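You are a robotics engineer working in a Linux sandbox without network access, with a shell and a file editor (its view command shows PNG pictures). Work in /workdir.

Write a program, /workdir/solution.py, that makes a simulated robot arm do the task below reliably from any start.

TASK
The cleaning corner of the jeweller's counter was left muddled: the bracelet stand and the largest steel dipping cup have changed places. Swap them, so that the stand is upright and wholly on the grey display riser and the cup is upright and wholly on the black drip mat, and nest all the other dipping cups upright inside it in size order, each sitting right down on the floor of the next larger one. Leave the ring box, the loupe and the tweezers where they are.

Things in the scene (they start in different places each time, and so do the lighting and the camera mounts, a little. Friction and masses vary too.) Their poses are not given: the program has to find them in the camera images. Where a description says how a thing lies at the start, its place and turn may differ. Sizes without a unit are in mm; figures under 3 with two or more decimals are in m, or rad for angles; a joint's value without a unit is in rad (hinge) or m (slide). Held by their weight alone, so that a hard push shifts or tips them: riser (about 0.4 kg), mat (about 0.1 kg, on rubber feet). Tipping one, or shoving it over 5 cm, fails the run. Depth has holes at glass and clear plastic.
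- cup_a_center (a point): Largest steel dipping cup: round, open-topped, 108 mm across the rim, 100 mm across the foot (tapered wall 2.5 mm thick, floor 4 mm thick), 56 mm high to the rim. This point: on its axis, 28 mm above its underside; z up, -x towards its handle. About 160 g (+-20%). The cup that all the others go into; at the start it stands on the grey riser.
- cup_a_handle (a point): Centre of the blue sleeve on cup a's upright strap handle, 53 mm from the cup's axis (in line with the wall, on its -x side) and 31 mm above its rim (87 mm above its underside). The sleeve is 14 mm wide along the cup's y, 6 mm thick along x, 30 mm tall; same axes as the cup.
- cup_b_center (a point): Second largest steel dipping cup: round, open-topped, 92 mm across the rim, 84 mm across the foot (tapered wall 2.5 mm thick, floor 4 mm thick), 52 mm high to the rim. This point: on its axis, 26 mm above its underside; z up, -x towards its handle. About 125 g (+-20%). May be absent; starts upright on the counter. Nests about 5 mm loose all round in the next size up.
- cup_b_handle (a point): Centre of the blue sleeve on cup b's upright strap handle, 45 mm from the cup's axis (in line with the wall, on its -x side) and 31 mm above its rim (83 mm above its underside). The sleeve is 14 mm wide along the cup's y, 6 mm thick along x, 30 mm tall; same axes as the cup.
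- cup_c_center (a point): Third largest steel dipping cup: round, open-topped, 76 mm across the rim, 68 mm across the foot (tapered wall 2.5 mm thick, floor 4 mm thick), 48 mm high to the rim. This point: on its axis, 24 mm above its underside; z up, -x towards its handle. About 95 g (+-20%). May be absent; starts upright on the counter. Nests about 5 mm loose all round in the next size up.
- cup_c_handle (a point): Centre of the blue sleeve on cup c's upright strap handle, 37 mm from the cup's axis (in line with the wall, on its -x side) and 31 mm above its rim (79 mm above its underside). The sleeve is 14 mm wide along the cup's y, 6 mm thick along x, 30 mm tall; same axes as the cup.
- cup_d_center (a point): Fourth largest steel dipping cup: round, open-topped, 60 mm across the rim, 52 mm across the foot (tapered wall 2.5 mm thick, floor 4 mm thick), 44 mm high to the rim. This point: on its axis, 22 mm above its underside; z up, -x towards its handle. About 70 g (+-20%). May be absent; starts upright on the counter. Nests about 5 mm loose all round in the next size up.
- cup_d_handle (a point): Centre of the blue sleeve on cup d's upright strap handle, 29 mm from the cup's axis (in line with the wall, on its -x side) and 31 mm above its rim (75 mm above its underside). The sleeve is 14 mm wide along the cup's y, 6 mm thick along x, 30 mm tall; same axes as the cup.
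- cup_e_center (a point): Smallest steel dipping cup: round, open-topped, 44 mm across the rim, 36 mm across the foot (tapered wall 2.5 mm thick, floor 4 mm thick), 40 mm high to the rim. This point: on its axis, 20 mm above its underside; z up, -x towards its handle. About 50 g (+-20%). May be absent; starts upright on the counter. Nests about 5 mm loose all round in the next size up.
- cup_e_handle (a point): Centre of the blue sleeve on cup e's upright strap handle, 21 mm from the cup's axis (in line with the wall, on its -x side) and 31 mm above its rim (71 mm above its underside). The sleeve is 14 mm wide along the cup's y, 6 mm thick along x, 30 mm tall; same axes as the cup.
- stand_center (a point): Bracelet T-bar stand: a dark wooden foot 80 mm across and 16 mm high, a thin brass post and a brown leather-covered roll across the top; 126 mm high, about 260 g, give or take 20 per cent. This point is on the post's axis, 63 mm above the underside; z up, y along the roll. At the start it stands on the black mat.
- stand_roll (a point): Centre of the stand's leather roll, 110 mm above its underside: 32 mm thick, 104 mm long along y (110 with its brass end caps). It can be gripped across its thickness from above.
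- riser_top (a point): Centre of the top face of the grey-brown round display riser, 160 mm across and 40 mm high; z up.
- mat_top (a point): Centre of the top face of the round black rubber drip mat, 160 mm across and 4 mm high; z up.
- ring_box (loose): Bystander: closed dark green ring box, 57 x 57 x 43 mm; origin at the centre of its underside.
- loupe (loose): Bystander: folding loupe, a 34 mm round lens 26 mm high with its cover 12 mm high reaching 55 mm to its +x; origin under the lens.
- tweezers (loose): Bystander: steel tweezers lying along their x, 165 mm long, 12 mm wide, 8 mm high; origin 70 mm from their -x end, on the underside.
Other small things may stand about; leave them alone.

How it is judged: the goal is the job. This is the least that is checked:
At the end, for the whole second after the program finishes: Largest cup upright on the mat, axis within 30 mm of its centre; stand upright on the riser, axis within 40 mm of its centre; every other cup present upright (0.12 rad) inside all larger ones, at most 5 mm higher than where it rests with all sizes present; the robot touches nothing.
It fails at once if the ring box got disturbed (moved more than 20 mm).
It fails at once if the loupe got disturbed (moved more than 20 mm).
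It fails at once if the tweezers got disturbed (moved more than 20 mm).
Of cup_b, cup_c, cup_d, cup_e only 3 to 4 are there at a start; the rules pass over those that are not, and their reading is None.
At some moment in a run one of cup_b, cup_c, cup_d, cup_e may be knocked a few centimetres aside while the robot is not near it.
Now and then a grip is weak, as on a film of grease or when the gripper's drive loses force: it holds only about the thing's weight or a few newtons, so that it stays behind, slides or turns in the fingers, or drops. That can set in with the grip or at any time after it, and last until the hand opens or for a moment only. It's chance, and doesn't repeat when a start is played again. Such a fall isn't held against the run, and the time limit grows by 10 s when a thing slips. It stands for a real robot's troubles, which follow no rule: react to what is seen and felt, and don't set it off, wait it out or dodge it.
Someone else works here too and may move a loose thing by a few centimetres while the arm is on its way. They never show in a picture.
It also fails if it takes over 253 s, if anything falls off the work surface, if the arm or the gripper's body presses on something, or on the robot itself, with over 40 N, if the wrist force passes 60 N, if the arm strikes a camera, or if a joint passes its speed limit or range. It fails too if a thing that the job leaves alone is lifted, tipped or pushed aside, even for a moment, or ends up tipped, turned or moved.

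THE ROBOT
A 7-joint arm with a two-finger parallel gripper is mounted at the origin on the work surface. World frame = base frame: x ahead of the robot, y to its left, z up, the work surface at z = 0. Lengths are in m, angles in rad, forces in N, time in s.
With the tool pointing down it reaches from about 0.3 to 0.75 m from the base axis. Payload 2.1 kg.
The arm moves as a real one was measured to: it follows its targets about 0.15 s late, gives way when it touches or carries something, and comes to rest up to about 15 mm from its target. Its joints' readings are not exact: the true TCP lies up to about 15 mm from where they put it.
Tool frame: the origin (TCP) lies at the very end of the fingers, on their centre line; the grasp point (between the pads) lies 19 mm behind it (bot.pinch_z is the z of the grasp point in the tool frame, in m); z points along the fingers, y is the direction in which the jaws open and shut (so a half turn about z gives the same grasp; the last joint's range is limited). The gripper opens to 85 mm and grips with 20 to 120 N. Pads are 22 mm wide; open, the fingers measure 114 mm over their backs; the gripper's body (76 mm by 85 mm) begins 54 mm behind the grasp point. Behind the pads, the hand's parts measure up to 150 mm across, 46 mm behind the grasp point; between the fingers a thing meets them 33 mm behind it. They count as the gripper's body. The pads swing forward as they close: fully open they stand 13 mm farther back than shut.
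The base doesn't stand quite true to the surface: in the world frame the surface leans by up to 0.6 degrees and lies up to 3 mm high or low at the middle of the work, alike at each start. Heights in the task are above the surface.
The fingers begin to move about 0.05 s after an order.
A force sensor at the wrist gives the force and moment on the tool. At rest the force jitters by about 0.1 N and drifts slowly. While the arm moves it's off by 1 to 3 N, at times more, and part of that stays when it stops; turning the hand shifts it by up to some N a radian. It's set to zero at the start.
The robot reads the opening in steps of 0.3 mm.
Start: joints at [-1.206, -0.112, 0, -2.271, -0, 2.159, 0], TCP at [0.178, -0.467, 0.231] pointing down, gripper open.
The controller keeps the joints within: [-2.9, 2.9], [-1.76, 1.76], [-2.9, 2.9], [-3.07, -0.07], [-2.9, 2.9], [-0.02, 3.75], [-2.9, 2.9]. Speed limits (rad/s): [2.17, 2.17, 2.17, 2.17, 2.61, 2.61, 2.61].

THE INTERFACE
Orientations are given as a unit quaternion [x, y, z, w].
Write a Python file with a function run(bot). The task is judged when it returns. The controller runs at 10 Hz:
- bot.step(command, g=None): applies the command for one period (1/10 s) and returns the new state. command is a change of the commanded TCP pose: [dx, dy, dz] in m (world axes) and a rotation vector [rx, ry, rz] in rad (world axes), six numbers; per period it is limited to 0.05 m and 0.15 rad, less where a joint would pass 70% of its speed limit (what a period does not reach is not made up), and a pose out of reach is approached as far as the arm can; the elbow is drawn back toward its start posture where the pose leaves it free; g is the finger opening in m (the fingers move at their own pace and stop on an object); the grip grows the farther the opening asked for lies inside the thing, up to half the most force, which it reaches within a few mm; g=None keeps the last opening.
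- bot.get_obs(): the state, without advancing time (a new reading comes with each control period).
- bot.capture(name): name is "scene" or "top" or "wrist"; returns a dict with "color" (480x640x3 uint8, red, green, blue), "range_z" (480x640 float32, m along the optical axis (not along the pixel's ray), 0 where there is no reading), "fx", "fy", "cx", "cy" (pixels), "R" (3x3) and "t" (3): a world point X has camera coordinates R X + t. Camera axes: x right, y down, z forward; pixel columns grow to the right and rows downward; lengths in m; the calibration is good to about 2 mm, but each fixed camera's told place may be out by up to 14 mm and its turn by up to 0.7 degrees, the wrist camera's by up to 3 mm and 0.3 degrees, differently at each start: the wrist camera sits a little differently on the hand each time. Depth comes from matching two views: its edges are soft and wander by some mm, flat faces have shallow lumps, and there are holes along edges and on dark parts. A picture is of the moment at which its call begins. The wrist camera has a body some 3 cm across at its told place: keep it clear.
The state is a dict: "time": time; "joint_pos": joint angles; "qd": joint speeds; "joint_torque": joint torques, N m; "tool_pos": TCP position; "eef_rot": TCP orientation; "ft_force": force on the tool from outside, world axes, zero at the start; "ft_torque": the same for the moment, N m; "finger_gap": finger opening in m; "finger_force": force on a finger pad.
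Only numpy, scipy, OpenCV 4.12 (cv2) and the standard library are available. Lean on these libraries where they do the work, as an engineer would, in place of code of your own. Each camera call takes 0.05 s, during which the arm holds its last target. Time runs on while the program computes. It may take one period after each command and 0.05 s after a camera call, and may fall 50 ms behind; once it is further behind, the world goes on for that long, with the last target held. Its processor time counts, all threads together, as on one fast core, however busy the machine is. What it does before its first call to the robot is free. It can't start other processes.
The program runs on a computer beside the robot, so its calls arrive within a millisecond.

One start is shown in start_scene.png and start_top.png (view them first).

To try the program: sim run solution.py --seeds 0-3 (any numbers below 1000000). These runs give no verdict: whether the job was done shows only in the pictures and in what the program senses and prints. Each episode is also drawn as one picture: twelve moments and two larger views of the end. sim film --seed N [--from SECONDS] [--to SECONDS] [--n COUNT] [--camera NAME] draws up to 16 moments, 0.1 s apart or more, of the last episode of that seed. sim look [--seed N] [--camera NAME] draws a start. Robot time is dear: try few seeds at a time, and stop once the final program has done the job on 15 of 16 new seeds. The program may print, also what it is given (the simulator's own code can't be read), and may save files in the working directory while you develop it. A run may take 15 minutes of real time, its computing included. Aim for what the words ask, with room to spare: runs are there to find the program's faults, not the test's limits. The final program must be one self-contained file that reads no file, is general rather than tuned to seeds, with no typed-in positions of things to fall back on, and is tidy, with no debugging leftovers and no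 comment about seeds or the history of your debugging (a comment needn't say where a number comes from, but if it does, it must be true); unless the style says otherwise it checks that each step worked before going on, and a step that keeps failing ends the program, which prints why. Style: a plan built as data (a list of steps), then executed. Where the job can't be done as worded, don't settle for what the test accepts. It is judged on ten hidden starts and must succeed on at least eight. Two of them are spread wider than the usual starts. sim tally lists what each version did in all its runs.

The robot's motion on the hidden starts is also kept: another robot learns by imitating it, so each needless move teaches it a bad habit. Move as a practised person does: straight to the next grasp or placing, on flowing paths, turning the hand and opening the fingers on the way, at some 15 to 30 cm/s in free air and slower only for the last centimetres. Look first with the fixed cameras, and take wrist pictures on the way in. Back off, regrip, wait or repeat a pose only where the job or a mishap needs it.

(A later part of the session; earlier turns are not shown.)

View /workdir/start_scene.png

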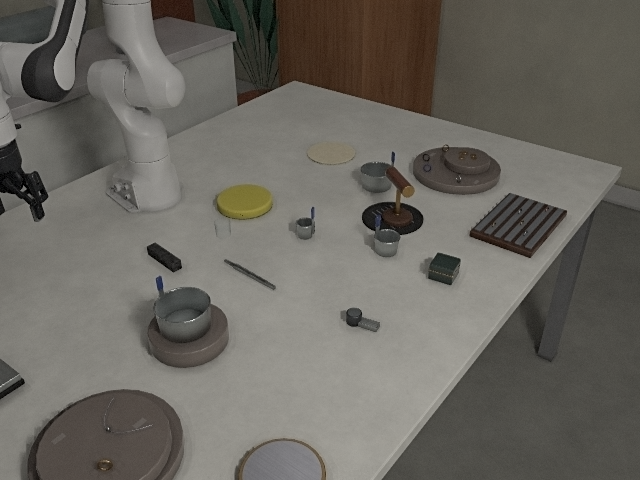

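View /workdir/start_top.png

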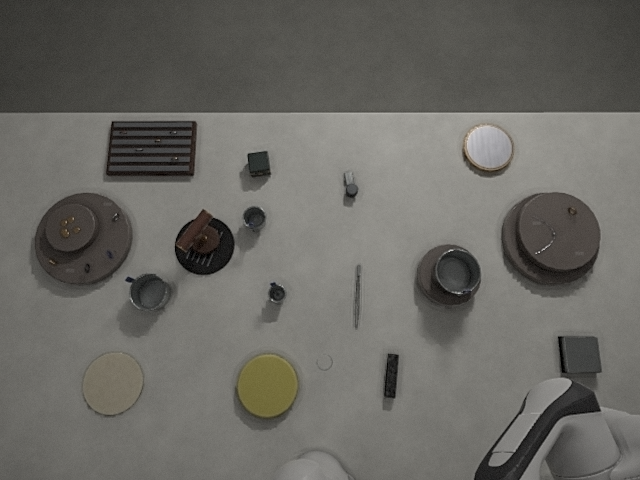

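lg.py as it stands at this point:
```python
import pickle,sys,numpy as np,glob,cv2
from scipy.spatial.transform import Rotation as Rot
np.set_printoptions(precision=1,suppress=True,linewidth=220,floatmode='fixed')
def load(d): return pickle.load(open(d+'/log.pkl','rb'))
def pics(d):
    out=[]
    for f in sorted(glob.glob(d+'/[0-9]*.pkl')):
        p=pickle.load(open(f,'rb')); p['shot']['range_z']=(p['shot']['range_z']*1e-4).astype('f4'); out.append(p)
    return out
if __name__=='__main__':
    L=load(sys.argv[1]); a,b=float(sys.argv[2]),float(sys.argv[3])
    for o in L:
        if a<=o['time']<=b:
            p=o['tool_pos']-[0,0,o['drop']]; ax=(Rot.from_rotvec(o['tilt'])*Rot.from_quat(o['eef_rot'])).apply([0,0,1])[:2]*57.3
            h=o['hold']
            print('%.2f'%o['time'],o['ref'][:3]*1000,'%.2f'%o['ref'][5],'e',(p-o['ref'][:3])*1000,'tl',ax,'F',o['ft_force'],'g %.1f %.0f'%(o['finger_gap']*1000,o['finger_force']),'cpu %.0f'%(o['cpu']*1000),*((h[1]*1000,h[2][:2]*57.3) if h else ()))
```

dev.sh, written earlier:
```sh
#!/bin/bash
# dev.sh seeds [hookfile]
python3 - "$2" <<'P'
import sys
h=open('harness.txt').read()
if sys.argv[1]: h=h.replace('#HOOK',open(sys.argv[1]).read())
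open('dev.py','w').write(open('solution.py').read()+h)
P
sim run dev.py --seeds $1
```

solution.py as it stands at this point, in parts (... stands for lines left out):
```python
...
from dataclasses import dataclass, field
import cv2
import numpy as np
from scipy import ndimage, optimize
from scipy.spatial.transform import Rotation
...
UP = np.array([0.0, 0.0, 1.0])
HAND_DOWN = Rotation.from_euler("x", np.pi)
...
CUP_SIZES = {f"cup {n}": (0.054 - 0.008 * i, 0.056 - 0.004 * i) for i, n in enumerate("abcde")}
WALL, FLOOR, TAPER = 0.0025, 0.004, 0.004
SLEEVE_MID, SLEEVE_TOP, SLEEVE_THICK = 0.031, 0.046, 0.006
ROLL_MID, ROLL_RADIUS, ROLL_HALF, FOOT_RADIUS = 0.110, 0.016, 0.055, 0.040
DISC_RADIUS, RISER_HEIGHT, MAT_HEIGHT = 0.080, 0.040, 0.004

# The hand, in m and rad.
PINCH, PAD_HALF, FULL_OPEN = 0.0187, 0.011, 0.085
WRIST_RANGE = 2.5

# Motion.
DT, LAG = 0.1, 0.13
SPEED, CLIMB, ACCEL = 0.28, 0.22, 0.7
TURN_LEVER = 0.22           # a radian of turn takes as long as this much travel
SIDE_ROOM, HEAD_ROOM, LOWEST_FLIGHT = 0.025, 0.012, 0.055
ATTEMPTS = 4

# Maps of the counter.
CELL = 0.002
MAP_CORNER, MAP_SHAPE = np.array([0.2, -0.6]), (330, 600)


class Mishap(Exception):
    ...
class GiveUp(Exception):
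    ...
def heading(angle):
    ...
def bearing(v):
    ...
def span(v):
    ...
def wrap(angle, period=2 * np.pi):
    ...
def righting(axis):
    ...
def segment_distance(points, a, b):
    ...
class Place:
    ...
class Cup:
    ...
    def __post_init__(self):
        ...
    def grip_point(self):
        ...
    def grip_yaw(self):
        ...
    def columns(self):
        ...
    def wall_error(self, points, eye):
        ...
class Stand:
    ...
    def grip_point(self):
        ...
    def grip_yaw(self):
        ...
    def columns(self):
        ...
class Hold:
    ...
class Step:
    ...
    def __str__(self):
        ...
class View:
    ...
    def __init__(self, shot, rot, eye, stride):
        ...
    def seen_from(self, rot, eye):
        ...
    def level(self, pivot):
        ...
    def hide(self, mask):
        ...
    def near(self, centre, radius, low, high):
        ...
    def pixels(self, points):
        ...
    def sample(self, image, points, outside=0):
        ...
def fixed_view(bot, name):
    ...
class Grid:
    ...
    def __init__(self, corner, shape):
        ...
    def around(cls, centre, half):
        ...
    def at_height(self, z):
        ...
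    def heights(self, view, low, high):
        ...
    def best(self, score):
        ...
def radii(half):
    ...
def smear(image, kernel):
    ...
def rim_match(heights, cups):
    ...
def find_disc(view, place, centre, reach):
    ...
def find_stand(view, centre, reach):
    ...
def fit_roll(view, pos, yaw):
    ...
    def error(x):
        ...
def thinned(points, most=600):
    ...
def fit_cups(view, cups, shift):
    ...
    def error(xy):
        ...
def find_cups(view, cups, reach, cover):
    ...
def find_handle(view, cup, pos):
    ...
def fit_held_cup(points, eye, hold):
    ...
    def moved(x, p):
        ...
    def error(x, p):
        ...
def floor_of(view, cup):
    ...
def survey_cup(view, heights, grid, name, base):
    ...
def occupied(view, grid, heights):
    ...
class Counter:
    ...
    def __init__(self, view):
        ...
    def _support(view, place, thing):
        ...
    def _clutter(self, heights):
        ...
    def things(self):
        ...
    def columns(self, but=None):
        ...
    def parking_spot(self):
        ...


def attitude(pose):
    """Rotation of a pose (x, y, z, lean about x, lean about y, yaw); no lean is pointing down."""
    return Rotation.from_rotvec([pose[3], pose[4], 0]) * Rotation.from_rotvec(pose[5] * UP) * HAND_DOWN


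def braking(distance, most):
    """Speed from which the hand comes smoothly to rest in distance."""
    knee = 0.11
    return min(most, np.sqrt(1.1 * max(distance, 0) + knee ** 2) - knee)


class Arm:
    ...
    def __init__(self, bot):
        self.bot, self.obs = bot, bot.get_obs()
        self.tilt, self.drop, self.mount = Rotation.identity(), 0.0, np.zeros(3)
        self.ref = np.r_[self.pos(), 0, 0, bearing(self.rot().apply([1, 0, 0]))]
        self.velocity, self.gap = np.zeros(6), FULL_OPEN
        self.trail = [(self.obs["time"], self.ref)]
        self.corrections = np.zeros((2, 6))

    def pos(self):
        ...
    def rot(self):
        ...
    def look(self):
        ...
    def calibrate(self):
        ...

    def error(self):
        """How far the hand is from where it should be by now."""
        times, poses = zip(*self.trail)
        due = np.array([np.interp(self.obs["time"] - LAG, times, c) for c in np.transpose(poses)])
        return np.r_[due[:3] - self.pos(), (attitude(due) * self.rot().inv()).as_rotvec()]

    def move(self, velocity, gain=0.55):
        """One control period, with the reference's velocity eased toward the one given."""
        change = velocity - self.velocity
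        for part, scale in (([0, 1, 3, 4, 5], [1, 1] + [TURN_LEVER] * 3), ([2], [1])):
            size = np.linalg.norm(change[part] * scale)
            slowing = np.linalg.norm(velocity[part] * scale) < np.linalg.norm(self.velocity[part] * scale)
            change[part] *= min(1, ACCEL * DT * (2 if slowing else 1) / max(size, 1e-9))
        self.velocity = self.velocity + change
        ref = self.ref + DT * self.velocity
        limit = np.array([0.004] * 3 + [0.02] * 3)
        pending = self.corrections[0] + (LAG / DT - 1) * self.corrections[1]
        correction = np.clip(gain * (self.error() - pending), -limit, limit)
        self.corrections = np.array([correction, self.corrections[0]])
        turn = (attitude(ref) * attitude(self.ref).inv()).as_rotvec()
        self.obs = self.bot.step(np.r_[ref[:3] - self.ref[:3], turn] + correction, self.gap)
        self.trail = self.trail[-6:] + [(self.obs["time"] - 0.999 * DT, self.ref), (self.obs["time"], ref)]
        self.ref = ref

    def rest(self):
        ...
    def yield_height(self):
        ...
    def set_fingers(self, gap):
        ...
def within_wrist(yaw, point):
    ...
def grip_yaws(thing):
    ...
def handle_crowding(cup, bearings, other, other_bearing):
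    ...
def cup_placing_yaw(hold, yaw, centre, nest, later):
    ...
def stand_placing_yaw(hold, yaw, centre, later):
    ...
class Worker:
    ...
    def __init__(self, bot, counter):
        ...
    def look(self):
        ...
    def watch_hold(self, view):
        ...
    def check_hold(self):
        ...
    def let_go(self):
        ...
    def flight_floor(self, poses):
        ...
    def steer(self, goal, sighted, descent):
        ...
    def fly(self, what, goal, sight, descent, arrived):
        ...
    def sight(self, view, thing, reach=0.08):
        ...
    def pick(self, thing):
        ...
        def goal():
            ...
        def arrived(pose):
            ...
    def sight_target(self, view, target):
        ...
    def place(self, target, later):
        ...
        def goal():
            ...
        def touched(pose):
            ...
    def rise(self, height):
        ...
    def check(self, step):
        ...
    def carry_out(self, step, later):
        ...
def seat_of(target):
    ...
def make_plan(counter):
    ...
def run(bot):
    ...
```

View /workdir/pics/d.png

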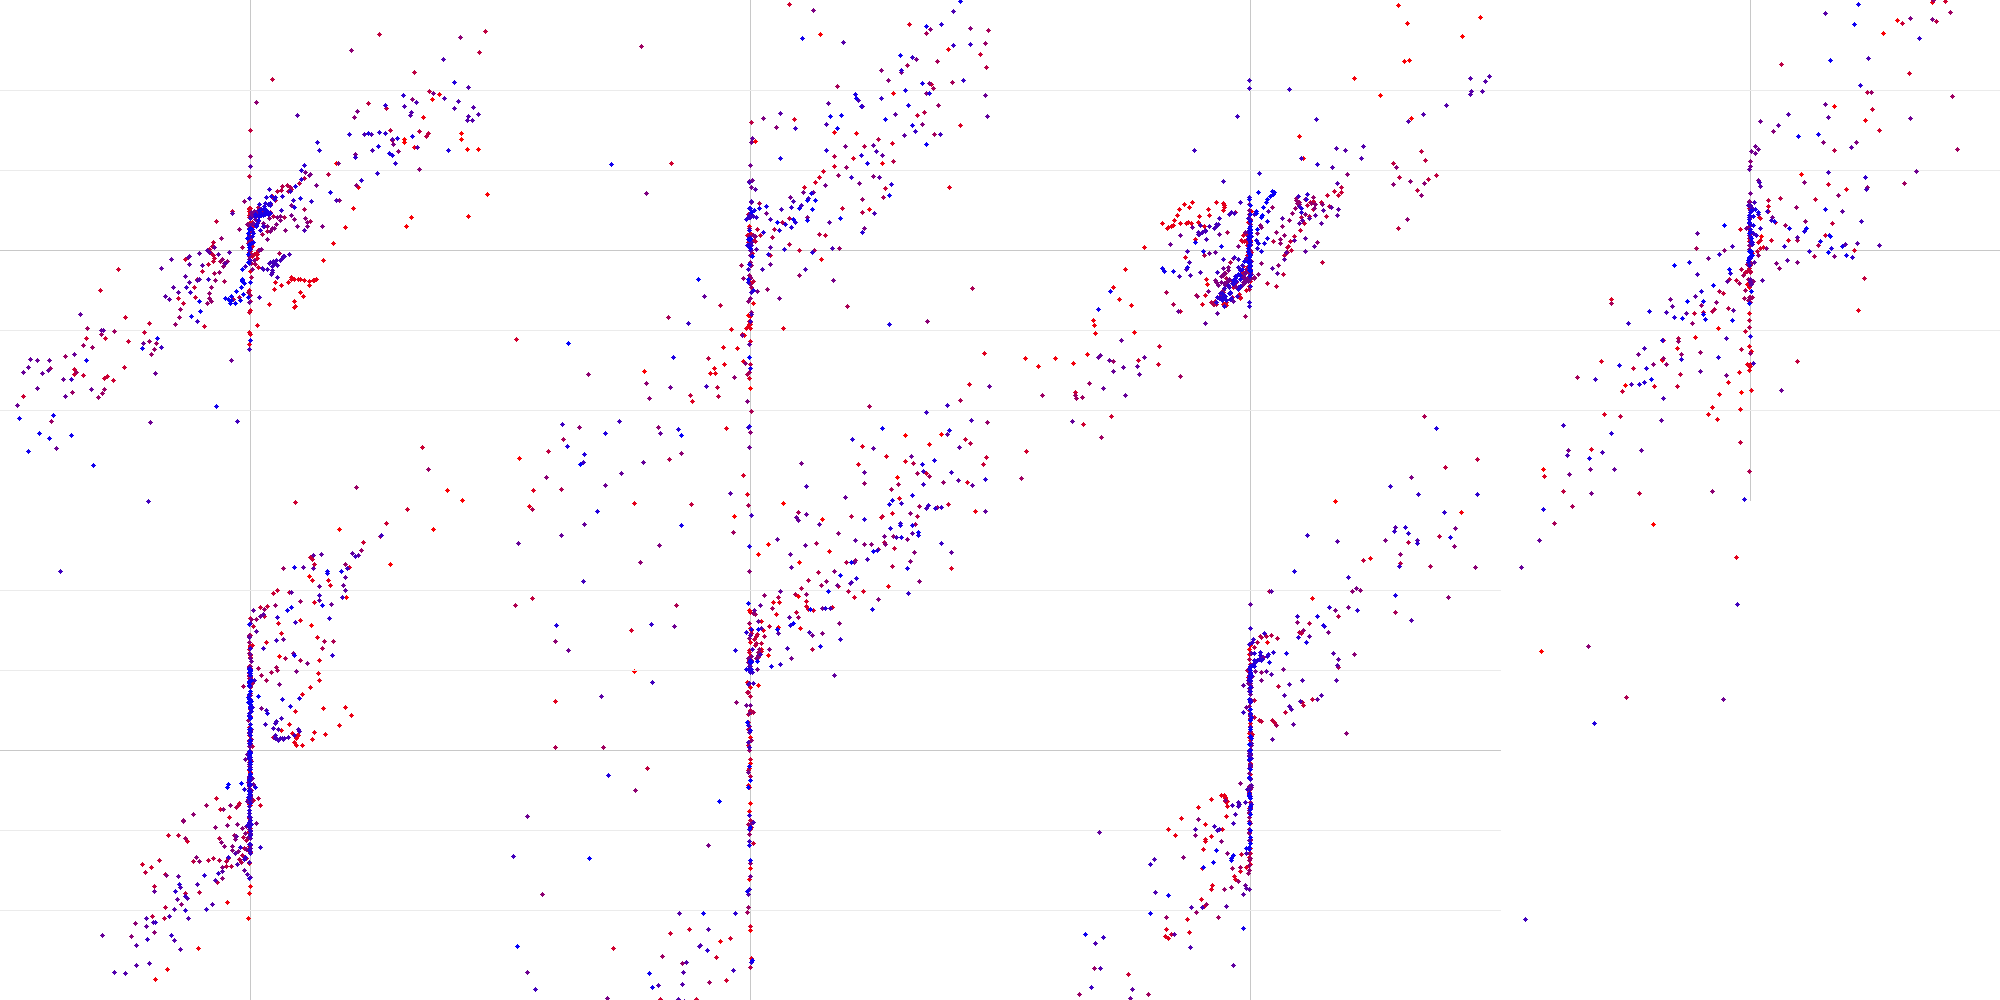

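```bash
cd /workdir; python3 - <<'E'
s=open('solution.py').read()
s=s.replace('''WRIST_RANGE = 2.5
''','''WRIST_RANGE = 2.5

# The arm: its links (modified Denavit-Hartenberg a, d, alpha), and how far each joint's target must
# lead the joint to overcome its friction.
LINKS = [(0, 0.333, 0), (0, 0, -np.pi / 2), (0, 0.316, np.pi / 2), (0.0825, 0, np.pi / 2),
         (-0.0825, 0.384, -np.pi / 2), (0, 0, np.pi / 2), (0.088, 0, np.pi / 2)]
DEAD_BAND = np.array([0.005, 0.005, 0.005, 0.005, 0.018, 0.024, 0.016])
''')
s=s.replace('''def braking(''','''def jacobian(joints, tcp):
    rot, origin, columns = np.eye(3), np.zeros(3), []
    for (a, d, alpha), angle in zip(LINKS, joints):
        origin = origin + rot @ [a, -d * np.sin(alpha), d * np.cos(alpha)]
        rot = rot @ Rotation.from_euler("XZ", [alpha, angle]).as_matrix()
        columns.append(np.r_[np.cross(rot[:, 2], tcp - origin), rot[:, 2]])
    return np.transpose(columns)


def braking(''')
s=s.replace('''        self.corrections = np.zeros((2, 6))

''','''        self.corrections, self.lead = np.zeros((2, 6)), np.zeros(7)

''')
s=s.replace('''        self.obs = self.bot.step(np.r_[ref[:3] - self.ref[:3], turn] + correction, self.gap)
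''','''        self.send(np.r_[ref[:3] - self.ref[:3], turn] + correction)
''')
s=s.replace('''    def move(self''','''    def send(self, change):
        """Command a change of pose, with what it takes to carry reversing joints through their dead bands."""
        jac = jacobian(self.obs["joint_pos"], self.obs["tool_pos"])
        turns = np.linalg.pinv(jac) @ change
        lead = np.clip(self.lead + turns, -DEAD_BAND, DEAD_BAND)
        boosted = np.clip(self.lead + BOOST * turns, -DEAD_BAND, DEAD_BAND)
        extra = np.where(lead == boosted, lead - self.lead, boosted - self.lead - 0 * lead)
        self.lead = boosted
        self.obs = self.bot.step(change + jac @ extra, self.gap)

    def move(self''').replace('''        lead = np.clip(self.lead + turns, -DEAD_BAND, DEAD_BAND)
        boosted = np.clip(self.lead + BOOST * turns, -DEAD_BAND, DEAD_BAND)
        extra = np.where(lead == boosted, lead - self.lead, boosted - self.lead - 0 * lead)
        self.lead = boosted
        self.obs = self.bot.step(change + jac @ extra, self.gap)
''','''        lead = np.clip(self.lead + 1200 * DEAD_BAND * turns * 0.25, -DEAD_BAND, DEAD_BAND)
        self.obs = self.bot.step(change + jac @ (lead - self.lead), self.gap)
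        self.lead = lead
''').replace("1200 * DEAD_BAND * turns * 0.25","DEAD_BAND * turns / 0.003")
open('solution.py','w').write(s)
E
./dev.sh 2 | tee out.txt; python3 lg.py $(grep -o 'data/r_[0-9]*' out.txt) 7 25
```

```text
seed 2: ran (62.1 s, 0.35 s of it while the program computed)
  peaks (forces smoothed over 0.04 s; joint_speed as a share of its limit): {'wrist_N': 7.75, 'joint_speed': 0.61}; upsets: ['cup_b was moved 19 mm at 30.2 s']
  printed:
    plan: stand to a free spot; cup a to mat; stand to riser; cup b to cup a; cup d to cup b; cup e to cup d
    stand [-0.00211358 -0.00453779  0.        ]
    11.9 s, stand to a free spot: done
    cup a [-0.5007536  -0.84774186  0.        ] 0.75 (np.float64(0.004313860884609805), np.float64(0.004070570273516596)) [1.49730046 3.57260079 0.        ]
    20.2 s, cup a to mat: done
    stand [0.00277574 0.00587506 0.        ]
    28.1 s, stand to riser: done
    cup b [-0.71159229 -0.29132222  0.        ] 0.8333333333333334 (np.float64(0.00842224627044955), np.float64(0.0019407057905676823)) [ 3.1960771  -1.43027308  0.        ]
    37.6 s, cup b to cup a: done
    cup d [ 1.7433193  -0.94522828  0.        ] 1.0 (np.float64(0.012407016228583638), np.float64(0.0034577510024943227)) [3.30388236 1.88461533 0.        ]
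    45.5 s, cup d to cup b: done
    cup e [-0.54069209 -0.42891976  0.        ] 0.9166666666666666 (np.float64(0.01620151174328759), np.float64(0.005611395731596146)) [ 0.36453871 -0.65711469  0.        ]
    60.2 s, cup e to cup d: done
    data/r_219842743
seed 2 drawn, picture: /workdir/pics/film_19_2.png
1 run
7.05 [ 663.8 -249.6   97.3] -0.43 e [ 2.9  4.3 -2.0] tl [0.3 0.6] F [0.3 1.3 0.1] g 65.0 0 cpu 0
7.15 [ 663.8 -249.6   97.3] -0.43 e [ 5.7 11.9 -1.9] tl [0.3 0.7] F [1.4 1.5 0.7] g 65.0 0 cpu 0
7.25 [ 663.8 -249.6   97.3] -0.43 e [ 4.0 10.3 -2.3] tl [0.1 0.6] F [0.1 1.3 0.5] g 65.0 0 cpu 0
7.35 [ 663.8 -249.6   97.3] -0.43 e [-1.3 -0.7 -2.9] tl [-0.4  0.1] F [-1.3  0.2 -0.3] g 65.0 0 cpu 0
7.45 [ 663.8 -249.6   97.3] -0.43 e [ -4.7 -10.3  -2.6] tl [-0.5 -0.3] F [-0.3 -1.5 -0.1] g 59.2 0 cpu 0
7.55 [ 663.8 -249.6   97.3] -0.43 e [ -4.3 -12.4  -1.3] tl [-0.4 -0.5] F [0.9 1.2 1.6] g 44.4 1 cpu 0
7.65 [ 663.8 -249.6   97.3] -0.43 e [ -3.2 -11.3  -0.0] tl [-0.3 -0.5] F [ 1.0  0.5 -0.0] g 30.5 62 cpu 0
7.75 [ 663.8 -249.6   97.3] -0.43 e [ -3.2 -11.2   0.1] tl [-0.3 -0.5] F [-0.1  0.2 -0.1] g 30.5 60 cpu 0
7.85 [ 663.8 -249.6   97.3] -0.43 e [ -3.2 -11.1   0.1] tl [-0.3 -0.5] F [-0.2 -0.1 -0.1] g 30.5 60 cpu 0 [ -1.8 -12.4  93.3] [-0.0  0.6]
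7.95 [ 663.8 -249.6  104.3] -0.43 e [-2.2 -8.6 -6.0] tl [-0.3 -0.4] F [-1.4 -1.6 -4.1] g 30.5 60 cpu 1 [ -1.8 -12.4  93.3] [-0.0  0.6]
8.05 [ 663.8 -249.6  118.3] -0.43 e [  2.4  -0.2 -13.3] tl [-0.1  0.0] F [-0.3  0.7 -4.4] g 30.5 60 cpu 1 [ -1.8 -12.4  93.3] [-0.0  0.6]
8.15 [ 663.8 -249.6  138.5] -0.43 e [  8.3   7.2 -14.7] tl [0.4 0.2] F [ 1.3  0.2 -3.8] g 30.5 60 cpu 0 [ -1.8 -12.4  93.3] [-0.0  0.6]
8.25 [ 663.8 -249.6  154.8] -0.43 e [ 9.9  7.7 -4.4] tl [0.7 0.1] F [ 1.5  0.7 -1.9] g 30.5 60 cpu 1 [ -1.8 -12.4  93.3] [-0.0  0.6]
8.35 [ 664.9 -242.7  167.7] -0.43 e [3.7 0.4 4.6] tl [0.4 0.1] F [-0.3 -0.6 -0.7] g 30.5 60 cpu 0 [ -1.8 -12.4  93.3] [-0.0  0.6]
8.45 [ 667.1 -228.9  177.3] -0.43 e [-3.1 -7.3  6.0] tl [-0.3  0.3] F [-0.0 -3.6 -1.6] g 30.5 60 cpu 0 [ -1.8 -12.4  93.3] [-0.0  0.6]
8.55 [ 670.4 -208.1  184.2] -0.43 e [ -4.5 -11.1   1.3] tl [-0.6  0.4] F [ 0.3 -1.9 -3.1] g 30.5 60 cpu 2 [ -1.8 -12.4  93.3] [-0.0  0.6]
8.70 [ 674.8 -180.5  188.9] -0.43 e [ 4.4  3.9 -2.1] tl [-0.2  0.5] F [ 1.8  1.5 -3.4] g 30.5 60 cpu 4 [ -1.8 -12.4  93.3] [-0.0  0.6]
8.80 [ 679.2 -152.8  191.8] -0.43 e [ 6.3 -0.3 -2.3] tl [0.0 0.2] F [ 0.7 -0.3 -1.9] g 30.5 60 cpu 0 [ -1.8 -12.4  93.3] [-0.0  0.6]
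8.90 [ 683.6 -125.2  193.5] -0.43 e [ 5.5 -5.1 -0.8] tl [ 0.2 -0.0] F [ 0.5  0.2 -2.2] g 30.5 60 cpu 0 [ -1.8 -12.4  93.3] [-0.0  0.6]
9.05 [687.9 -97.5 194.4] -0.43 e [3.3 1.6 1.3] tl [-0.0 -0.5] F [ 0.1  0.8 -2.0] g 30.5 60 cpu 4 [ -1.8 -12.4  93.3] [-0.0  0.6]
9.15 [692.1 -71.7 194.9] -0.43 e [-0.5 -7.1  1.2] tl [-0.1 -0.7] F [ 0.9 -2.0 -3.0] g 30.5 60 cpu 0 [ -1.8 -12.4  93.3] [-0.0  0.6]
9.25 [695.5 -49.9 195.2] -0.43 e [-3.8 -8.7 -0.8] tl [-0.3 -0.5] F [ 0.9  0.6 -2.8] g 30.5 60 cpu 0 [ -1.8 -12.4  93.3] [-0.0  0.6]
9.40 [698.4 -31.9 193.7] -0.43 e [-9.1  2.2 -3.2] tl [-1.1 -0.6] F [ 0.0  2.3 -2.5] g 30.5 60 cpu 4 [ -1.8 -12.4  93.3] [-0.0  0.6]
9.50 [700.7 -17.5 186.2] -0.43 e [-10.4  -2.1   3.2] tl [-1.0 -0.7] F [-0.4 -0.5 -3.0] g 30.5 60 cpu 0 [ -1.8 -12.4  93.3] [-0.0  0.6]
9.60 [702.4  -6.5 178.6] -0.43 e [-8.6 -5.0  7.8] tl [-0.5 -0.8] F [ 0.4 -1.2 -2.5] g 30.5 60 cpu 0 [ -1.8 -12.4  93.3] [-0.0  0.6]
9.75 [703.7   1.6 171.5] -0.43 e [-4.6 -2.5  3.4] tl [-0.2 -0.8] F [ 0.6 -0.1 -3.4] g 30.5 60 cpu 4 [ -1.8 -12.4  93.3] [-0.0  0.6]
9.85 [704.6   7.2 165.4] -0.43 e [-2.7 -3.5  1.7] tl [-0.2 -0.7] F [ 0.3  0.2 -3.1] g 30.5 60 cpu 1 [ -1.8 -12.4  93.3] [-0.0  0.6]
9.95 [705.2  10.9 159.1] -0.43 e [-1.0 -3.0  0.7] tl [-0.3 -0.6] F [ 0.3 -0.3 -2.4] g 30.5 60 cpu 0 [ -1.8 -12.4  93.3] [-0.0  0.6]
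10.10 [705.5  13.1 145.7] -0.43 e [-1.6 -0.1 -2.3] tl [-0.9 -0.6] F [ 0.3 -0.1 -3.5] g 30.5 60 cpu 4 [ -1.8 -12.4  93.3] [-0.0  0.6]
10.20 [705.7  14.4 133.9] -0.43 e [-1.2  0.1 -1.2] tl [-1.1 -0.5] F [-0.7 -0.6 -2.8] g 30.5 60 cpu 0 [ -1.8 -12.4  93.3] [-0.0  0.6]
10.30 [705.8  15.1 123.7] -0.43 e [ 0.2 -0.3 -0.6] tl [-1.0 -0.5] F [ 0.9 -0.3 -3.7] g 30.5 60 cpu 2 [ -1.8 -12.4  93.3] [-0.0  0.6]
10.40 [705.9  15.4 115.1] -0.43 e [ 1.4 -1.3 -0.2] tl [-0.7 -0.5] F [-0.4  0.0 -3.4] g 30.5 60 cpu 0 [ -1.8 -12.4  93.3] [-0.0  0.6]
10.50 [705.9  15.6 108.5] -0.43 e [ 1.8 -2.1  0.2] tl [-0.5 -0.5] F [-0.2 -0.0 -2.8] g 30.5 60 cpu 0 [ -1.8 -12.4  93.3] [-0.0  0.6]
10.60 [705.9  15.7 103.4] -0.43 e [ 1.6 -2.0  0.8] tl [-0.4 -0.6] F [-0.0 -0.0 -3.0] g 30.5 60 cpu 0 [ -1.8 -12.4  93.3] [-0.0  0.6]
10.70 [705.9  15.7  99.6] -0.43 e [ 1.0 -1.0  1.5] tl [-0.3 -0.6] F [ 0.7  1.0 -2.9] g 30.5 60 cpu 0 [ -1.8 -12.4  93.3] [-0.0  0.6]
10.80 [705.9  15.8  96.6] -0.43 e [0.3 0.1 2.0] tl [-0.2 -0.7] F [-0.2 -0.0 -2.4] g 30.5 60 cpu 0 [ -1.8 -12.4  93.3] [-0.0  0.6]
10.90 [705.9  15.8  94.1] -0.43 e [-0.3  0.5  2.0] tl [-0.2 -0.7] F [ 0.0  0.1 -2.1] g 30.5 60 cpu 1 [ -1.8 -12.4  93.3] [-0.0  0.6]
11.00 [705.9  15.8  91.6] -0.43 e [-0.5 -0.2  2.0] tl [-0.2 -0.8] F [ 0.1  0.1 -2.8] g 30.5 60 cpu 1 [ -1.8 -12.4  93.3] [-0.0  0.6]
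11.10 [705.9  15.8  89.1] -0.43 e [ 0.2 -1.1  3.4] tl [-0.1 -0.8] F [-0.7  0.6  0.9] g 30.5 60 cpu 1 [ -1.8 -12.4  93.3] [-0.0  0.6]
11.20 [705.9  15.8  87.4] -0.43 e [ 0.3 -1.3  5.1] tl [-0.0 -0.8] F [-0.5  0.9  1.0] g 30.5 60 cpu 0 [ -1.8 -12.4  93.3] [-0.0  0.6]
11.30 [705.9  15.8  92.4] -0.43 e [ 0.5 -1.3  0.2] tl [ 0.0 -0.8] F [-0.0  0.7 -0.4] g 36.3 0 cpu 1
11.40 [705.9  15.8  92.4] -0.43 e [ 1.7 -1.3  0.9] tl [ 0.2 -0.8] F [ 0.1 -0.1  0.4] g 51.1 0 cpu 0
11.50 [705.9  15.8  92.4] -0.43 e [ 2.2 -1.8  1.4] tl [ 0.3 -0.8] F [-0.3 -0.2  0.1] g 55.1 0 cpu 0
11.60 [705.9  15.8  92.4] -0.43 e [ 2.3 -2.1  1.5] tl [ 0.3 -0.8] F [-0.5 -0.1 -0.4] g 55.1 0 cpu 0
11.70 [705.9  15.8  99.4] -0.43 e [ 3.6 -1.3 -2.8] tl [ 0.4 -0.6] F [-0.1  0.5 -1.4] g 55.1 0 cpu 0
11.80 [705.9  15.8 113.4] -0.43 e [ 4.6 -1.0 -6.8] tl [ 0.3 -0.4] F [-0.7  0.1 -0.4] g 55.1 0 cpu 0
11.90 [705.9  15.8 128.1] -0.43 e [ 5.0 -1.3 -4.8] tl [ 0.2 -0.4] F [-0.0 -0.2  0.9] g 55.1 0 cpu 1
12.05 [705.9  15.8 139.5] -0.43 e [ 1.9 -1.5  7.4] tl [-0.1 -0.5] F [ 0.3 -0.4  1.2] g 49.0 0 cpu 8
12.15 [701.9  19.6 157.8] -0.41 e [ 1.4 -3.8 -2.1] tl [-0.7 -0.6] F [ 0.8 -0.2 -0.6] g 36.3 0 cpu 1
12.25 [693.7  27.2 174.8] -0.37 e [ 4.8 -4.4 -9.7] tl [-1.0 -0.6] F [ 1.2 -1.9 -1.6] g 36.1 0 cpu 2
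12.35 [681.4  38.7 188.3] -0.32 e [14.5 -1.5 -8.4] tl [-0.2 -0.5] F [ 0.9 -0.3  0.2] g 36.1 0 cpu 0
12.45 [665.0  54.0 198.5] -0.24 e [22.2  1.6 -1.2] tl [ 0.6 -0.2] F [ 1.9 -0.2  1.3] g 36.1 0 cpu 0
12.55 [644.5  73.1 205.9] -0.14 e [23.7  1.0  4.8] tl [0.6 0.1] F [ 1.8 -1.4  0.5] g 36.1 0 cpu 1
12.65 [624.1  92.2 211.0] -0.05 e [17.6 -1.1  6.5] tl [-0.1  0.1] F [ 0.8 -0.4  2.4] g 36.1 0 cpu 0
12.75 [603.6 111.4 214.2] 0.05 e [ 9.6 -4.2  4.5] tl [-1.0 -0.0] F [1.9 0.3 2.0] g 36.1 0 cpu 0
12.90 [583.2 130.5 216.1] 0.14 e [-6.2 -0.2  1.7] tl [-1.2 -0.6] F [-2.0  2.0 -0.2] g 36.1 0 cpu 12
13.00 [563.0 149.9 217.1] 0.24 e [-2.5 -7.2 -0.8] tl [-0.7 -0.4] F [-0.3 -1.2 -0.5] g 36.1 0 cpu 0
13.10 [545.0 167.1 217.7] 0.33 e [-1.0 -5.8 -2.5] tl [-0.5  0.7] F [ 0.9  1.1 -0.5] g 36.1 0 cpu 0
13.25 [530.0 181.5 218.0] 0.41 e [-6.5  4.5 -0.8] tl [-0.2  1.3] F [-0.8  3.4  0.8] g 36.1 0 cpu 12
13.35 [517.7 193.3 214.1] 0.47 e [-2.3 -1.1  2.7] tl [0.0 1.2] F [ 0.1  0.4 -0.5] g 36.1 0 cpu 0
13.45 [508.0 202.7 206.0] 0.52 e [-0.7 -4.8  5.4] tl [-0.0  1.1] F [-0.7 -0.0  1.3] g 36.1 0 cpu 1
13.60 [500.6 209.8 196.4] 0.56 e [-6.4 -4.4 -1.1] tl [-0.4  0.6] F [-1.6 -0.7 -0.9] g 36.1 0 cpu 12
13.70 [495.8 215.5 186.7] 0.58 e [-6.1 -6.3  0.3] tl [-0.3  0.4] F [-0.6 -0.9 -0.2] g 36.1 0 cpu 2
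13.80 [492.6 219.4 177.5] 0.59 e [-4.9 -5.5  1.9] tl [-0.1  0.3] F [-0.5 -0.5  0.2] g 36.1 0 cpu 1
13.95 [490.5 221.9 169.8] 0.60 e [-3.0 -1.3 -0.3] tl [0.1 0.1] F [-0.5  0.7  0.1] g 36.1 0 cpu 15
14.05 [490.3 224.2 160.4] 0.59 e [-2.0 -1.3  3.1] tl [ 0.2 -0.0] F [0.2 0.3 1.2] g 36.1 0 cpu 1
14.15 [490.2 225.6 145.8] 0.58 e [-1.4 -0.8  8.1] tl [ 0.2 -0.1] F [0.8 0.2 1.3] g 36.1 0 cpu 0
14.25 [490.1 226.4 133.7] 0.57 e [-1.2 -0.9  6.3] tl [ 0.0 -0.2] F [-0.5  0.5  0.1] g 36.1 0 cpu 1
14.35 [490.1 226.8 124.7] 0.57 e [-0.3 -1.3  1.4] tl [-0.2 -0.2] F [-0.3 -0.3 -0.9] g 36.1 0 cpu 0
14.45 [490.1 227.0 118.3] 0.57 e [ 1.2 -1.6 -2.7] tl [-0.2 -0.2] F [ 0.0  0.1 -0.6] g 36.1 0 cpu 0
14.55 [490.1 227.1 114.1] 0.57 e [ 2.4 -1.4 -3.9] tl [-0.1 -0.1] F [-0.5  0.1 -1.2] g 36.1 0 cpu 0
14.65 [490.1 227.1 111.5] 0.57 e [ 2.8 -0.0 -2.2] tl [ 0.0 -0.0] F [-0.2  0.2  0.6] g 36.1 0 cpu 0
14.75 [490.1 227.1 110.0] 0.57 e [ 3.0  2.3 -0.3] tl [0.2 0.1] F [0.2 0.1 0.4] g 36.1 0 cpu 2
14.85 [490.1 227.2 109.2] 0.57 e [2.9 3.8 0.6] tl [0.3 0.1] F [-0.3  0.5  0.0] g 36.1 0 cpu 1
14.95 [490.1 227.2 109.2] 0.57 e [3.1 3.2 0.6] tl [0.4 0.0] F [-0.7  0.2  0.1] g 36.1 0 cpu 1
15.05 [490.1 227.2 109.2] 0.57 e [ 3.7  0.3 -0.0] tl [ 0.3 -0.1] F [-0.1  0.3  0.4] g 36.1 0 cpu 1
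15.15 [490.1 227.2 109.2] 0.57 e [ 3.4 -3.2 -1.5] tl [ 0.1 -0.2] F [0.0 0.2 0.5] g 36.1 0 cpu 0
15.25 [490.1 227.2 109.2] 0.57 e [ 1.7 -4.2 -2.9] tl [-0.1 -0.2] F [-0.4  0.1 -0.4] g 36.1 0 cpu 1
15.35 [490.1 227.2 109.2] 0.57 e [-0.6 -2.3 -3.6] tl [-0.2 -0.2] F [-0.4  0.5  0.2] g 36.1 0 cpu 0
15.45 [490.1 227.2 109.2] 0.57 e [-2.9  0.3 -3.3] tl [-0.3 -0.2] F [-0.2  0.2  0.5] g 30.0 0 cpu 1
15.55 [490.1 227.2 109.2] 0.57 e [-4.0  1.4 -2.3] tl [-0.4 -0.2] F [-0.3  0.6  0.3] g 15.2 0 cpu 0
15.65 [490.1 227.2 109.2] 0.57 e [-4.2  0.6 -1.8] tl [-0.4 -0.3] F [ 0.9  0.1 -1.6] g 5.1 62 cpu 2
15.75 [490.1 227.2 109.2] 0.57 e [-4.3 -0.1 -1.9] tl [-0.5 -0.3] F [-0.5  0.3  0.5] g 5.1 62 cpu 1
15.85 [490.1 227.2 109.2] 0.57 e [-4.2 -0.1 -1.8] tl [-0.5 -0.3] F [-0.4  0.5 -1.0] g 5.1 62 cpu 3 [ 4.6 55.2 67.2] [-0.6 -0.0]
15.95 [490.1 227.2 116.2] 0.57 e [-2.1 -0.5 -5.8] tl [-0.2 -0.2] F [ 0.7  0.1 -2.4] g 5.1 62 cpu 0 [ 4.6 55.2 67.2] [-0.6 -0.0]
16.05 [490.1 227.2 130.2] 0.57 e [ 3.3 -1.6 -9.1] tl [0.4 0.0] F [-0.1  0.5 -2.6] g 5.1 62 cpu 0 [ 4.6 55.2 67.2] [-0.6 -0.0]
16.15 [492.3 220.5 151.2] 0.57 e [  6.4   0.9 -10.9] tl [0.7 0.0] F [-1.2  0.7 -3.3] g 5.1 62 cpu 1 [ 4.6 55.2 67.2] [-0.6 -0.0]
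16.25 [496.7 207.2 171.8] 0.57 e [ 6.8  3.0 -6.5] tl [ 0.8 -0.1] F [-0.1  1.2 -0.5] g 5.1 62 cpu 0 [ 4.6 55.2 67.2] [-0.6 -0.0]
16.35 [503.4 187.3 188.5] 0.57 e [3.9 3.6 1.1] tl [ 0.7 -0.4] F [1.7 1.1 1.7] g 5.1 62 cpu 0 [ 4.6 55.2 67.2] [-0.6 -0.0]
16.45 [511.8 162.1 201.7] 0.57 e [-1.3  3.3  5.5] tl [ 0.4 -0.5] F [-0.6 -0.0 -0.7] g 5.1 62 cpu 0 [ 4.6 55.2 67.2] [-0.6 -0.0]
16.55 [518.9 141.0 211.7] 0.56 e [-4.3 -1.8  5.1] tl [ 0.1 -0.5] F [-0.3 -1.6 -0.8] g 5.1 62 cpu 2 [ 4.6 55.2 67.2] [-0.6 -0.0]
16.70 [527.7 114.5 218.9] 0.56 e [-5.3 -7.6  2.8] tl [-0.2 -0.1] F [-1.2 -1.4 -0.7] g 5.1 62 cpu 12 [ 2.3 52.8 67.4] [-0.3  0.3]
16.80 [536.8  88.0 219.1] 0.56 e [-9.7  4.0  2.6] tl [-0.2  0.0] F [-2.0  0.7 -1.1] g 5.1 62 cpu 0 [ 2.3 52.8 67.4] [-0.3  0.3]
16.90 [545.8  61.5 212.3] 0.56 e [-10.0  11.5   6.7] tl [-0.1  0.0] F [-1.5  0.5  2.9] g 5.1 62 cpu 0 [ 2.3 52.8 67.4] [-0.3  0.3]
17.00 [554.9  35.0 205.6] 0.56 e [-6.5 12.5  7.3] tl [0.2 0.1] F [ 1.3 -0.4 -1.5] g 5.1 62 cpu 1 [ 2.3 52.8 67.4] [-0.3  0.3]
17.10 [564.0   8.5 201.1] 0.56 e [-3.8  9.7  3.2] tl [ 0.1 -0.0] F [ 1.1  2.9 -1.9] g 5.1 62 cpu 2 [ 2.3 52.8 67.4] [-0.3  0.3]
17.20 [573.0 -18.0 198.3] 0.55 e [-2.5  6.8 -1.4] tl [-0.1 -0.1] F [-1.4 -0.4 -2.4] g 5.1 62 cpu 0 [ 2.3 52.8 67.4] [-0.3  0.3]
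17.30 [582.1 -44.5 196.6] 0.55 e [-2.9  6.0 -4.9] tl [-0.2 -0.3] F [ 0.4  0.1 -0.7] g 5.1 62 cpu 0 [ 2.3 52.8 67.4] [-0.3  0.3]
17.45 [591.1 -71.0 195.7] 0.55 e [-4.2 -2.3 -8.4] tl [-0.6  0.1] F [ 0.2 -0.9 -3.3] g 5.1 62 cpu 22 [ 2.3 52.8 67.3] [-0.3  0.5]
17.55 [600.6 -97.3 195.3] 0.55 e [-7.9  8.0 -6.3] tl [-0.7 -0.1] F [-0.5  1.6 -1.2] g 5.1 62 cpu 0 [ 2.3 52.8 67.3] [-0.3  0.5]
17.65 [ 609.5 -122.0  187.9] 0.55 e [-4.7 12.7  5.0] tl [ 0.2 -0.4] F [-0.4  0.1  0.4] g 5.1 62 cpu 3 [ 2.3 52.8 67.3] [-0.3  0.5]
17.80 [ 617.1 -142.8  181.9] 0.55 e [3.6 0.3 8.7] tl [ 1.2 -0.4] F [ 0.4 -2.1  0.2] g 5.1 62 cpu 20 [ 2.1 52.8 67.3] [-0.3  0.4]
17.90 [ 623.5 -160.6  178.1] 0.54 e [-0.2  3.8  3.5] tl [ 0.4 -0.4] F [-1.5 -0.6 -1.0] g 5.1 62 cpu 1 [ 2.1 52.8 67.3] [-0.3  0.4]
18.00 [ 628.6 -174.8  169.4] 0.54 e [-1.5  4.6  1.7] tl [-0.1 -0.5] F [-0.5 -0.3 -1.2] g 5.1 62 cpu 0 [ 2.1 52.8 67.3] [-0.3  0.4]
18.15 [ 632.6 -185.8  159.6] 0.54 e [ 1.9 -1.3 -1.1] tl [-0.3 -0.5] F [ 0.6 -0.7 -2.6] g 5.1 62 cpu 16 [ 2.3 52.9 67.3] [-0.5  0.2]
18.25 [ 635.3 -194.3  150.9] 0.54 e [2.4 0.8 1.8] tl [-0.5 -0.5] F [ 0.7  0.5 -0.7] g 5.1 62 cpu 0 [ 2.3 52.9 67.3] [-0.5  0.2]
18.35 [ 637.1 -200.3  143.4] 0.54 e [2.0 1.7 3.3] tl [-0.7 -0.5] F [ 1.1 -0.3 -0.8] g 5.1 62 cpu 1 [ 2.3 52.9 67.3] [-0.5  0.2]
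18.50 [ 638.4 -204.2  137.3] 0.54 e [ 0.4  0.3 -1.4] tl [-0.9 -0.3] F [ 0.4  0.9 -1.6] g 5.1 62 cpu 20 [ 2.3 52.6 67.3] [-0.4  0.3]
18.60 [ 638.6 -206.3  124.2] 0.54 e [-0.4  1.4  3.4] tl [-1.1 -0.2] F [-0.0 -0.1 -0.9] g 5.1 62 cpu 0 [ 2.3 52.6 67.3] [-0.4  0.3]
18.70 [ 638.8 -207.5  112.2] 0.54 e [-0.5  2.7  2.7] tl [-1.2 -0.1] F [ 0.1 -0.6 -0.2] g 5.1 62 cpu 1 [ 2.3 52.6 67.3] [-0.4  0.3]
18.85 [ 638.9 -208.1  101.9] 0.54 e [ 0.8  3.8 -5.5] tl [-0.9 -0.1] F [ 0.7  0.8 -2.7] g 5.1 62 cpu 23 [ 2.4 52.8 67.3] [-0.6  0.4]
18.95 [ 639.4 -207.9   93.2] 0.54 e [ 1.7  3.1 -3.1] tl [-0.6 -0.2] F [ 0.3  1.0 -1.9] g 5.1 62 cpu 0 [ 2.4 52.8 67.3] [-0.6  0.4]
19.05 [ 639.7 -207.7   86.5] 0.54 e [ 1.9  1.5 -0.2] tl [-0.3 -0.3] F [-0.5  0.4 -1.7] g 5.1 62 cpu 0 [ 2.4 52.8 67.3] [-0.6  0.4]
19.15 [ 639.8 -207.6   81.3] 0.54 e [ 1.1 -0.7  2.2] tl [-0.2 -0.4] F [ 0.1 -0.1 -1.0] g 5.1 62 cpu 0 [ 2.4 52.8 67.3] [-0.6  0.4]
19.25 [ 639.9 -207.6   77.3] 0.54 e [ 0.0 -1.9  3.1] tl [-0.1 -0.4] F [-0.4 -0.6 -0.9] g 5.1 62 cpu 0 [ 2.4 52.8 67.3] [-0.6  0.4]
19.35 [ 639.9 -207.6   74.3] 0.54 e [-0.2 -0.4  2.6] tl [-0.1 -0.3] F [-0.5 -0.5 -1.2] g 5.1 62 cpu 1 [ 2.4 52.8 67.3] [-0.6  0.4]
19.45 [ 639.9 -207.6   71.8] 0.54 e [0.5 3.0 1.4] tl [-0.0 -0.2] F [-0.2  0.7 -1.7] g 5.1 62 cpu 1 [ 2.4 52.8 67.3] [-0.6  0.4]
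19.55 [ 639.9 -207.6   69.3] 0.54 e [1.5 4.4 2.3] tl [-0.0 -0.3] F [-0.8  2.3  4.6] g 5.1 63 cpu 2 [ 2.4 52.8 67.3] [-0.6  0.4]
19.65 [ 639.9 -207.6   66.8] 0.54 e [1.4 4.1 4.9] tl [-0.1 -0.5] F [-0.4  1.7  2.0] g 5.1 63 cpu 0 [ 2.4 52.8 67.3] [-0.6  0.4]
19.75 [ 639.9 -207.6   71.6] 0.54 e [1.4 2.8 0.2] tl [-0.1 -0.8] F [-0.4  0.4  0.2] g 10.9 0 cpu 0
19.85 [ 639.9 -207.6   71.6] 0.54 e [1.6 0.5 0.6] tl [ 0.0 -1.1] F [-0.5 -0.3  0.1] g 20.1 0 cpu 0
19.95 [ 639.9 -207.6   71.6] 0.54 e [ 1.5 -0.6  0.6] tl [ 0.0 -1.2] F [ 0.0  0.3 -0.5] g 20.1 0 cpu 0
20.05 [ 639.9 -207.6   78.6] 0.54 e [ 2.6 -1.1 -4.5] tl [ 0.1 -1.1] F [-0.5  0.2 -0.8] g 20.1 0 cpu 0
20.15 [ 639.9 -207.6   92.6] 0.54 e [ 4.5 -1.8 -9.7] tl [ 0.2 -0.9] F [ 0.5 -0.1 -2.0] g 20.1 0 cpu 0
20.25 [ 639.9 -207.6  107.3] 0.54 e [ 6.2 -1.5 -7.7] tl [ 0.3 -0.7] F [ 1.1  0.0 -0.5] g 20.1 0 cpu 0
20.40 [ 639.9 -207.6  118.6] 0.54 e [3.8 1.7 6.0] tl [-0.1 -0.5] F [0.8 0.2 0.8] g 25.9 0 cpu 12
20.50 [ 641.5 -202.5  136.9] 0.52 e [ 0.6  0.3 -0.8] tl [-0.3 -0.3] F [-1.0  0.6 -0.8] g 40.6 0 cpu 0
20.60 [ 644.5 -192.5  154.7] 0.48 e [-1.1 -3.0 -5.1] tl [-0.2 -0.1] F [ 0.1  0.4 -0.5] g 55.6 0 cpu 0
20.70 [ 649.0 -177.3  168.9] 0.42 e [-1.9 -5.7 -4.0] tl [-0.1  0.1] F [ 0.9  1.2 -0.6] g 65.0 0 cpu 0
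20.80 [ 655.0 -157.2  179.7] 0.33 e [-2.6 -5.8 -0.9] tl [-0.1  0.3] F [-0.6 -0.1  0.9] g 65.0 0 cpu 0
20.90 [ 662.6 -132.0  187.7] 0.23 e [-3.7 -4.5  1.4] tl [-0.3  0.4] F [-1.8 -2.4  1.2] g 65.0 0 cpu 1
21.05 [ 670.6 -105.2  193.1] 0.11 e [-4.4  9.4  3.8] tl [-0.9  0.2] F [0.3 3.0 2.5] g 65.0 0 cpu 4
21.15 [678.7 -78.4 196.7] 0.00 e [-10.1   0.4   0.3] tl [-1.3  0.2] F [-2.1 -0.6  0.4] g 65.0 0 cpu 0
21.25 [685.9 -54.3 198.8] -0.10 e [-11.5  -6.5  -3.6] tl [-1.4  0.1] F [-1.9  1.0 -0.7] g 65.0 0 cpu 0
21.40 [692.0 -34.0 200.0] -0.18 e [-4.9 -0.4 -5.5] tl [-1.3 -0.1] F [-0.1  1.0 -1.2] g 65.0 0 cpu 8
21.50 [697.0 -17.4 200.6] -0.25 e [-3.2 -4.3 -5.0] tl [-1.0  0.0] F [ 1.4  0.2 -0.9] g 65.0 0 cpu 1
21.60 [700.9  -4.3 201.0] -0.31 e [-1.3 -4.6 -2.7] tl [-0.6  0.2] F [-0.8 -0.2 -0.0] g 65.0 0 cpu 1
21.75 [703.9   5.7 201.1] -0.35 e [ 1.0  0.8 -0.1] tl [-0.4  0.2] F [0.3 0.3 1.1] g 65.0 0 cpu 8
21.85 [705.1  10.8 194.3] -0.38 e [ 1.5 -0.2  4.7] tl [-0.3  0.2] F [ 0.1 -0.9  1.0] g 65.0 0 cpu 2
21.95 [705.9  14.3 180.5] -0.40 e [ 3.0 -2.0  9.6] tl [-0.3  0.1] F [ 0.2 -1.1  1.7] g 65.0 0 cpu 0
22.10 [706.4  16.5 164.6] -0.42 e [ 4.4 -2.2 -0.1] tl [-0.5 -0.1] F [ 0.1 -0.7  0.4] g 65.0 0 cpu 8
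22.20 [706.1  18.2 147.6] -0.43 e [ 5.1 -1.8  1.5] tl [-0.4 -0.1] F [ 0.1 -0.5  0.8] g 65.0 0 cpu 1
22.30 [706.0  19.1 134.7] -0.43 e [4.3 1.1 0.3] tl [-0.4 -0.0] F [ 0.2 -0.1 -0.8] g 65.0 0 cpu 0
22.45 [705.9  19.6 125.5] -0.44 e [ 2.4  4.9 -3.7] tl [-0.2  0.1] F [-0.7  0.2 -0.7] g 65.0 0 cpu 11
22.55 [706.7  20.0 117.2] -0.44 e [1.4 4.6 1.6] tl [0.0 0.1] F [ 0.4  0.1 -0.2] g 65.0 0 cpu 0
22.65 [707.1  20.2 114.5] -0.44 e [0.6 2.8 1.9] tl [0.2 0.1] F [-0.3  0.2  0.4] g 65.0 0 cpu 1
22.75 [707.3  20.3 111.1] -0.44 e [-0.3 -0.9  3.1] tl [0.2 0.1] F [-0.6 -0.1  0.7] g 65.0 0 cpu 1
22.85 [707.4  20.3 103.7] -0.44 e [-1.2 -4.1  6.1] tl [0.1 0.1] F [-0.4 -0.4  0.1] g 65.0 0 cpu 0
22.95 [707.5  20.4  98.6] -0.44 e [-1.8 -4.1  4.1] tl [0.0 0.1] F [-0.5 -0.5 -1.1] g 65.0 0 cpu 0
23.05 [707.5  20.4  98.6] -0.44 e [-0.7  0.1 -1.1] tl [0.2 0.2] F [-0.6 -0.2 -1.4] g 65.0 0 cpu 0
23.15 [707.5  20.4  98.6] -0.44 e [ 0.3  5.0 -1.3] tl [0.4 0.5] F [-0.5  0.2  0.5] g 65.0 0 cpu 1
23.25 [707.5  20.4  95.4] -0.44 e [1.9 5.6 3.5] tl [0.6 0.4] F [0.5 0.4 0.6] g 65.0 0 cpu 0
23.35 [707.5  20.4  95.4] -0.44 e [1.4 1.5 2.6] tl [ 0.5 -0.1] F [0.6 0.6 1.0] g 65.0 0 cpu 1
23.45 [707.5  20.4  95.4] -0.44 e [-1.4 -4.3 -0.9] tl [-0.2 -0.6] F [-0.0 -0.5  0.8] g 65.0 0 cpu 0
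23.55 [707.5  20.4  93.5] -0.44 e [-2.4 -7.1 -2.0] tl [-0.4 -0.7] F [ 0.1 -0.8 -0.5] g 65.0 0 cpu 0
23.65 [707.5  20.4  93.5] -0.44 e [-2.2 -5.6 -2.1] tl [-0.4 -0.6] F [ 0.5 -0.5 -0.3] g 65.0 0 cpu 0
23.75 [707.5  20.4  93.5] -0.44 e [0.4 0.5 0.6] tl [-0.1 -0.3] F [1.0 1.0 0.5] g 65.0 0 cpu 0
23.85 [707.5  20.4  93.5] -0.44 e [3.8 5.7 3.7] tl [ 0.5 -0.0] F [0.7 0.1 0.8] g 59.2 0 cpu 0
23.95 [707.5  20.4  93.5] -0.44 e [5.5 6.5 5.0] tl [0.7 0.0] F [-0.8 -1.1  1.9] g 44.4 1 cpu 0
24.05 [707.5  20.4  93.5] -0.44 e [5.7 5.3 5.2] tl [0.7 0.0] F [-2.5  0.3  2.5] g 30.0 62 cpu 1
24.15 [707.5  20.4  93.5] -0.44 e [6.1 5.1 5.4] tl [0.8 0.0] F [-0.1 -0.2 -0.2] g 30.0 61 cpu 0
24.25 [707.5  20.4  93.5] -0.44 e [6.1 5.0 5.4] tl [0.8 0.0] F [-0.2  0.5  0.5] g 30.0 61 cpu 1 [-4.5  7.8 98.8] [ 0.7 -0.4]
24.35 [707.5  20.4 100.5] -0.44 e [ 4.8  3.3 -1.7] tl [0.5 0.0] F [0.5 0.9 1.6] g 30.0 61 cpu 2 [-4.5  7.8 98.8] [ 0.7 -0.4]
24.45 [707.5  20.4 114.5] -0.44 e [  1.1  -1.7 -14.1] tl [-0.2 -0.0] F [-0.8 -0.2 -5.0] g 30.0 61 cpu 0 [-4.5  7.8 98.8] [ 0.7 -0.4]
24.55 [707.5  20.4 135.5] -0.44 e [  0.7  -6.3 -23.0] tl [-0.5  0.0] F [ 0.2 -1.8 -5.2] g 30.0 61 cpu 0 [-4.5  7.8 98.8] [ 0.7 -0.4]
24.65 [707.5  20.4 157.5] -0.44 e [  3.2  -6.0 -18.2] tl [-0.1  0.1] F [ 2.8 -2.5 -4.3] g 30.0 61 cpu 0 [-4.5  7.8 98.8] [ 0.7 -0.4]
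24.75 [702.2  25.0 178.8] -0.44 e [ 5.4 -2.8 -9.0] tl [-0.0  0.4] F [ 0.6 -1.4 -3.5] g 30.0 61 cpu 0 [-4.5  7.8 98.8] [ 0.7 -0.4]
24.85 [691.6  34.1 196.1] -0.44 e [ 6.8  2.0 -1.2] tl [-0.4  0.6] F [ 0.3  0.6 -2.1] g 30.0 61 cpu 1 [-4.5  7.8 98.8] [ 0.7 -0.4]
24.95 [675.7  47.8 209.9] -0.44 e [14.7  4.2  4.0] tl [0.3 0.5] F [ 2.3  2.3 -2.5] g 30.0 61 cpu 1 [-4.5  7.8 98.8] [ 0.7 -0.4]
```

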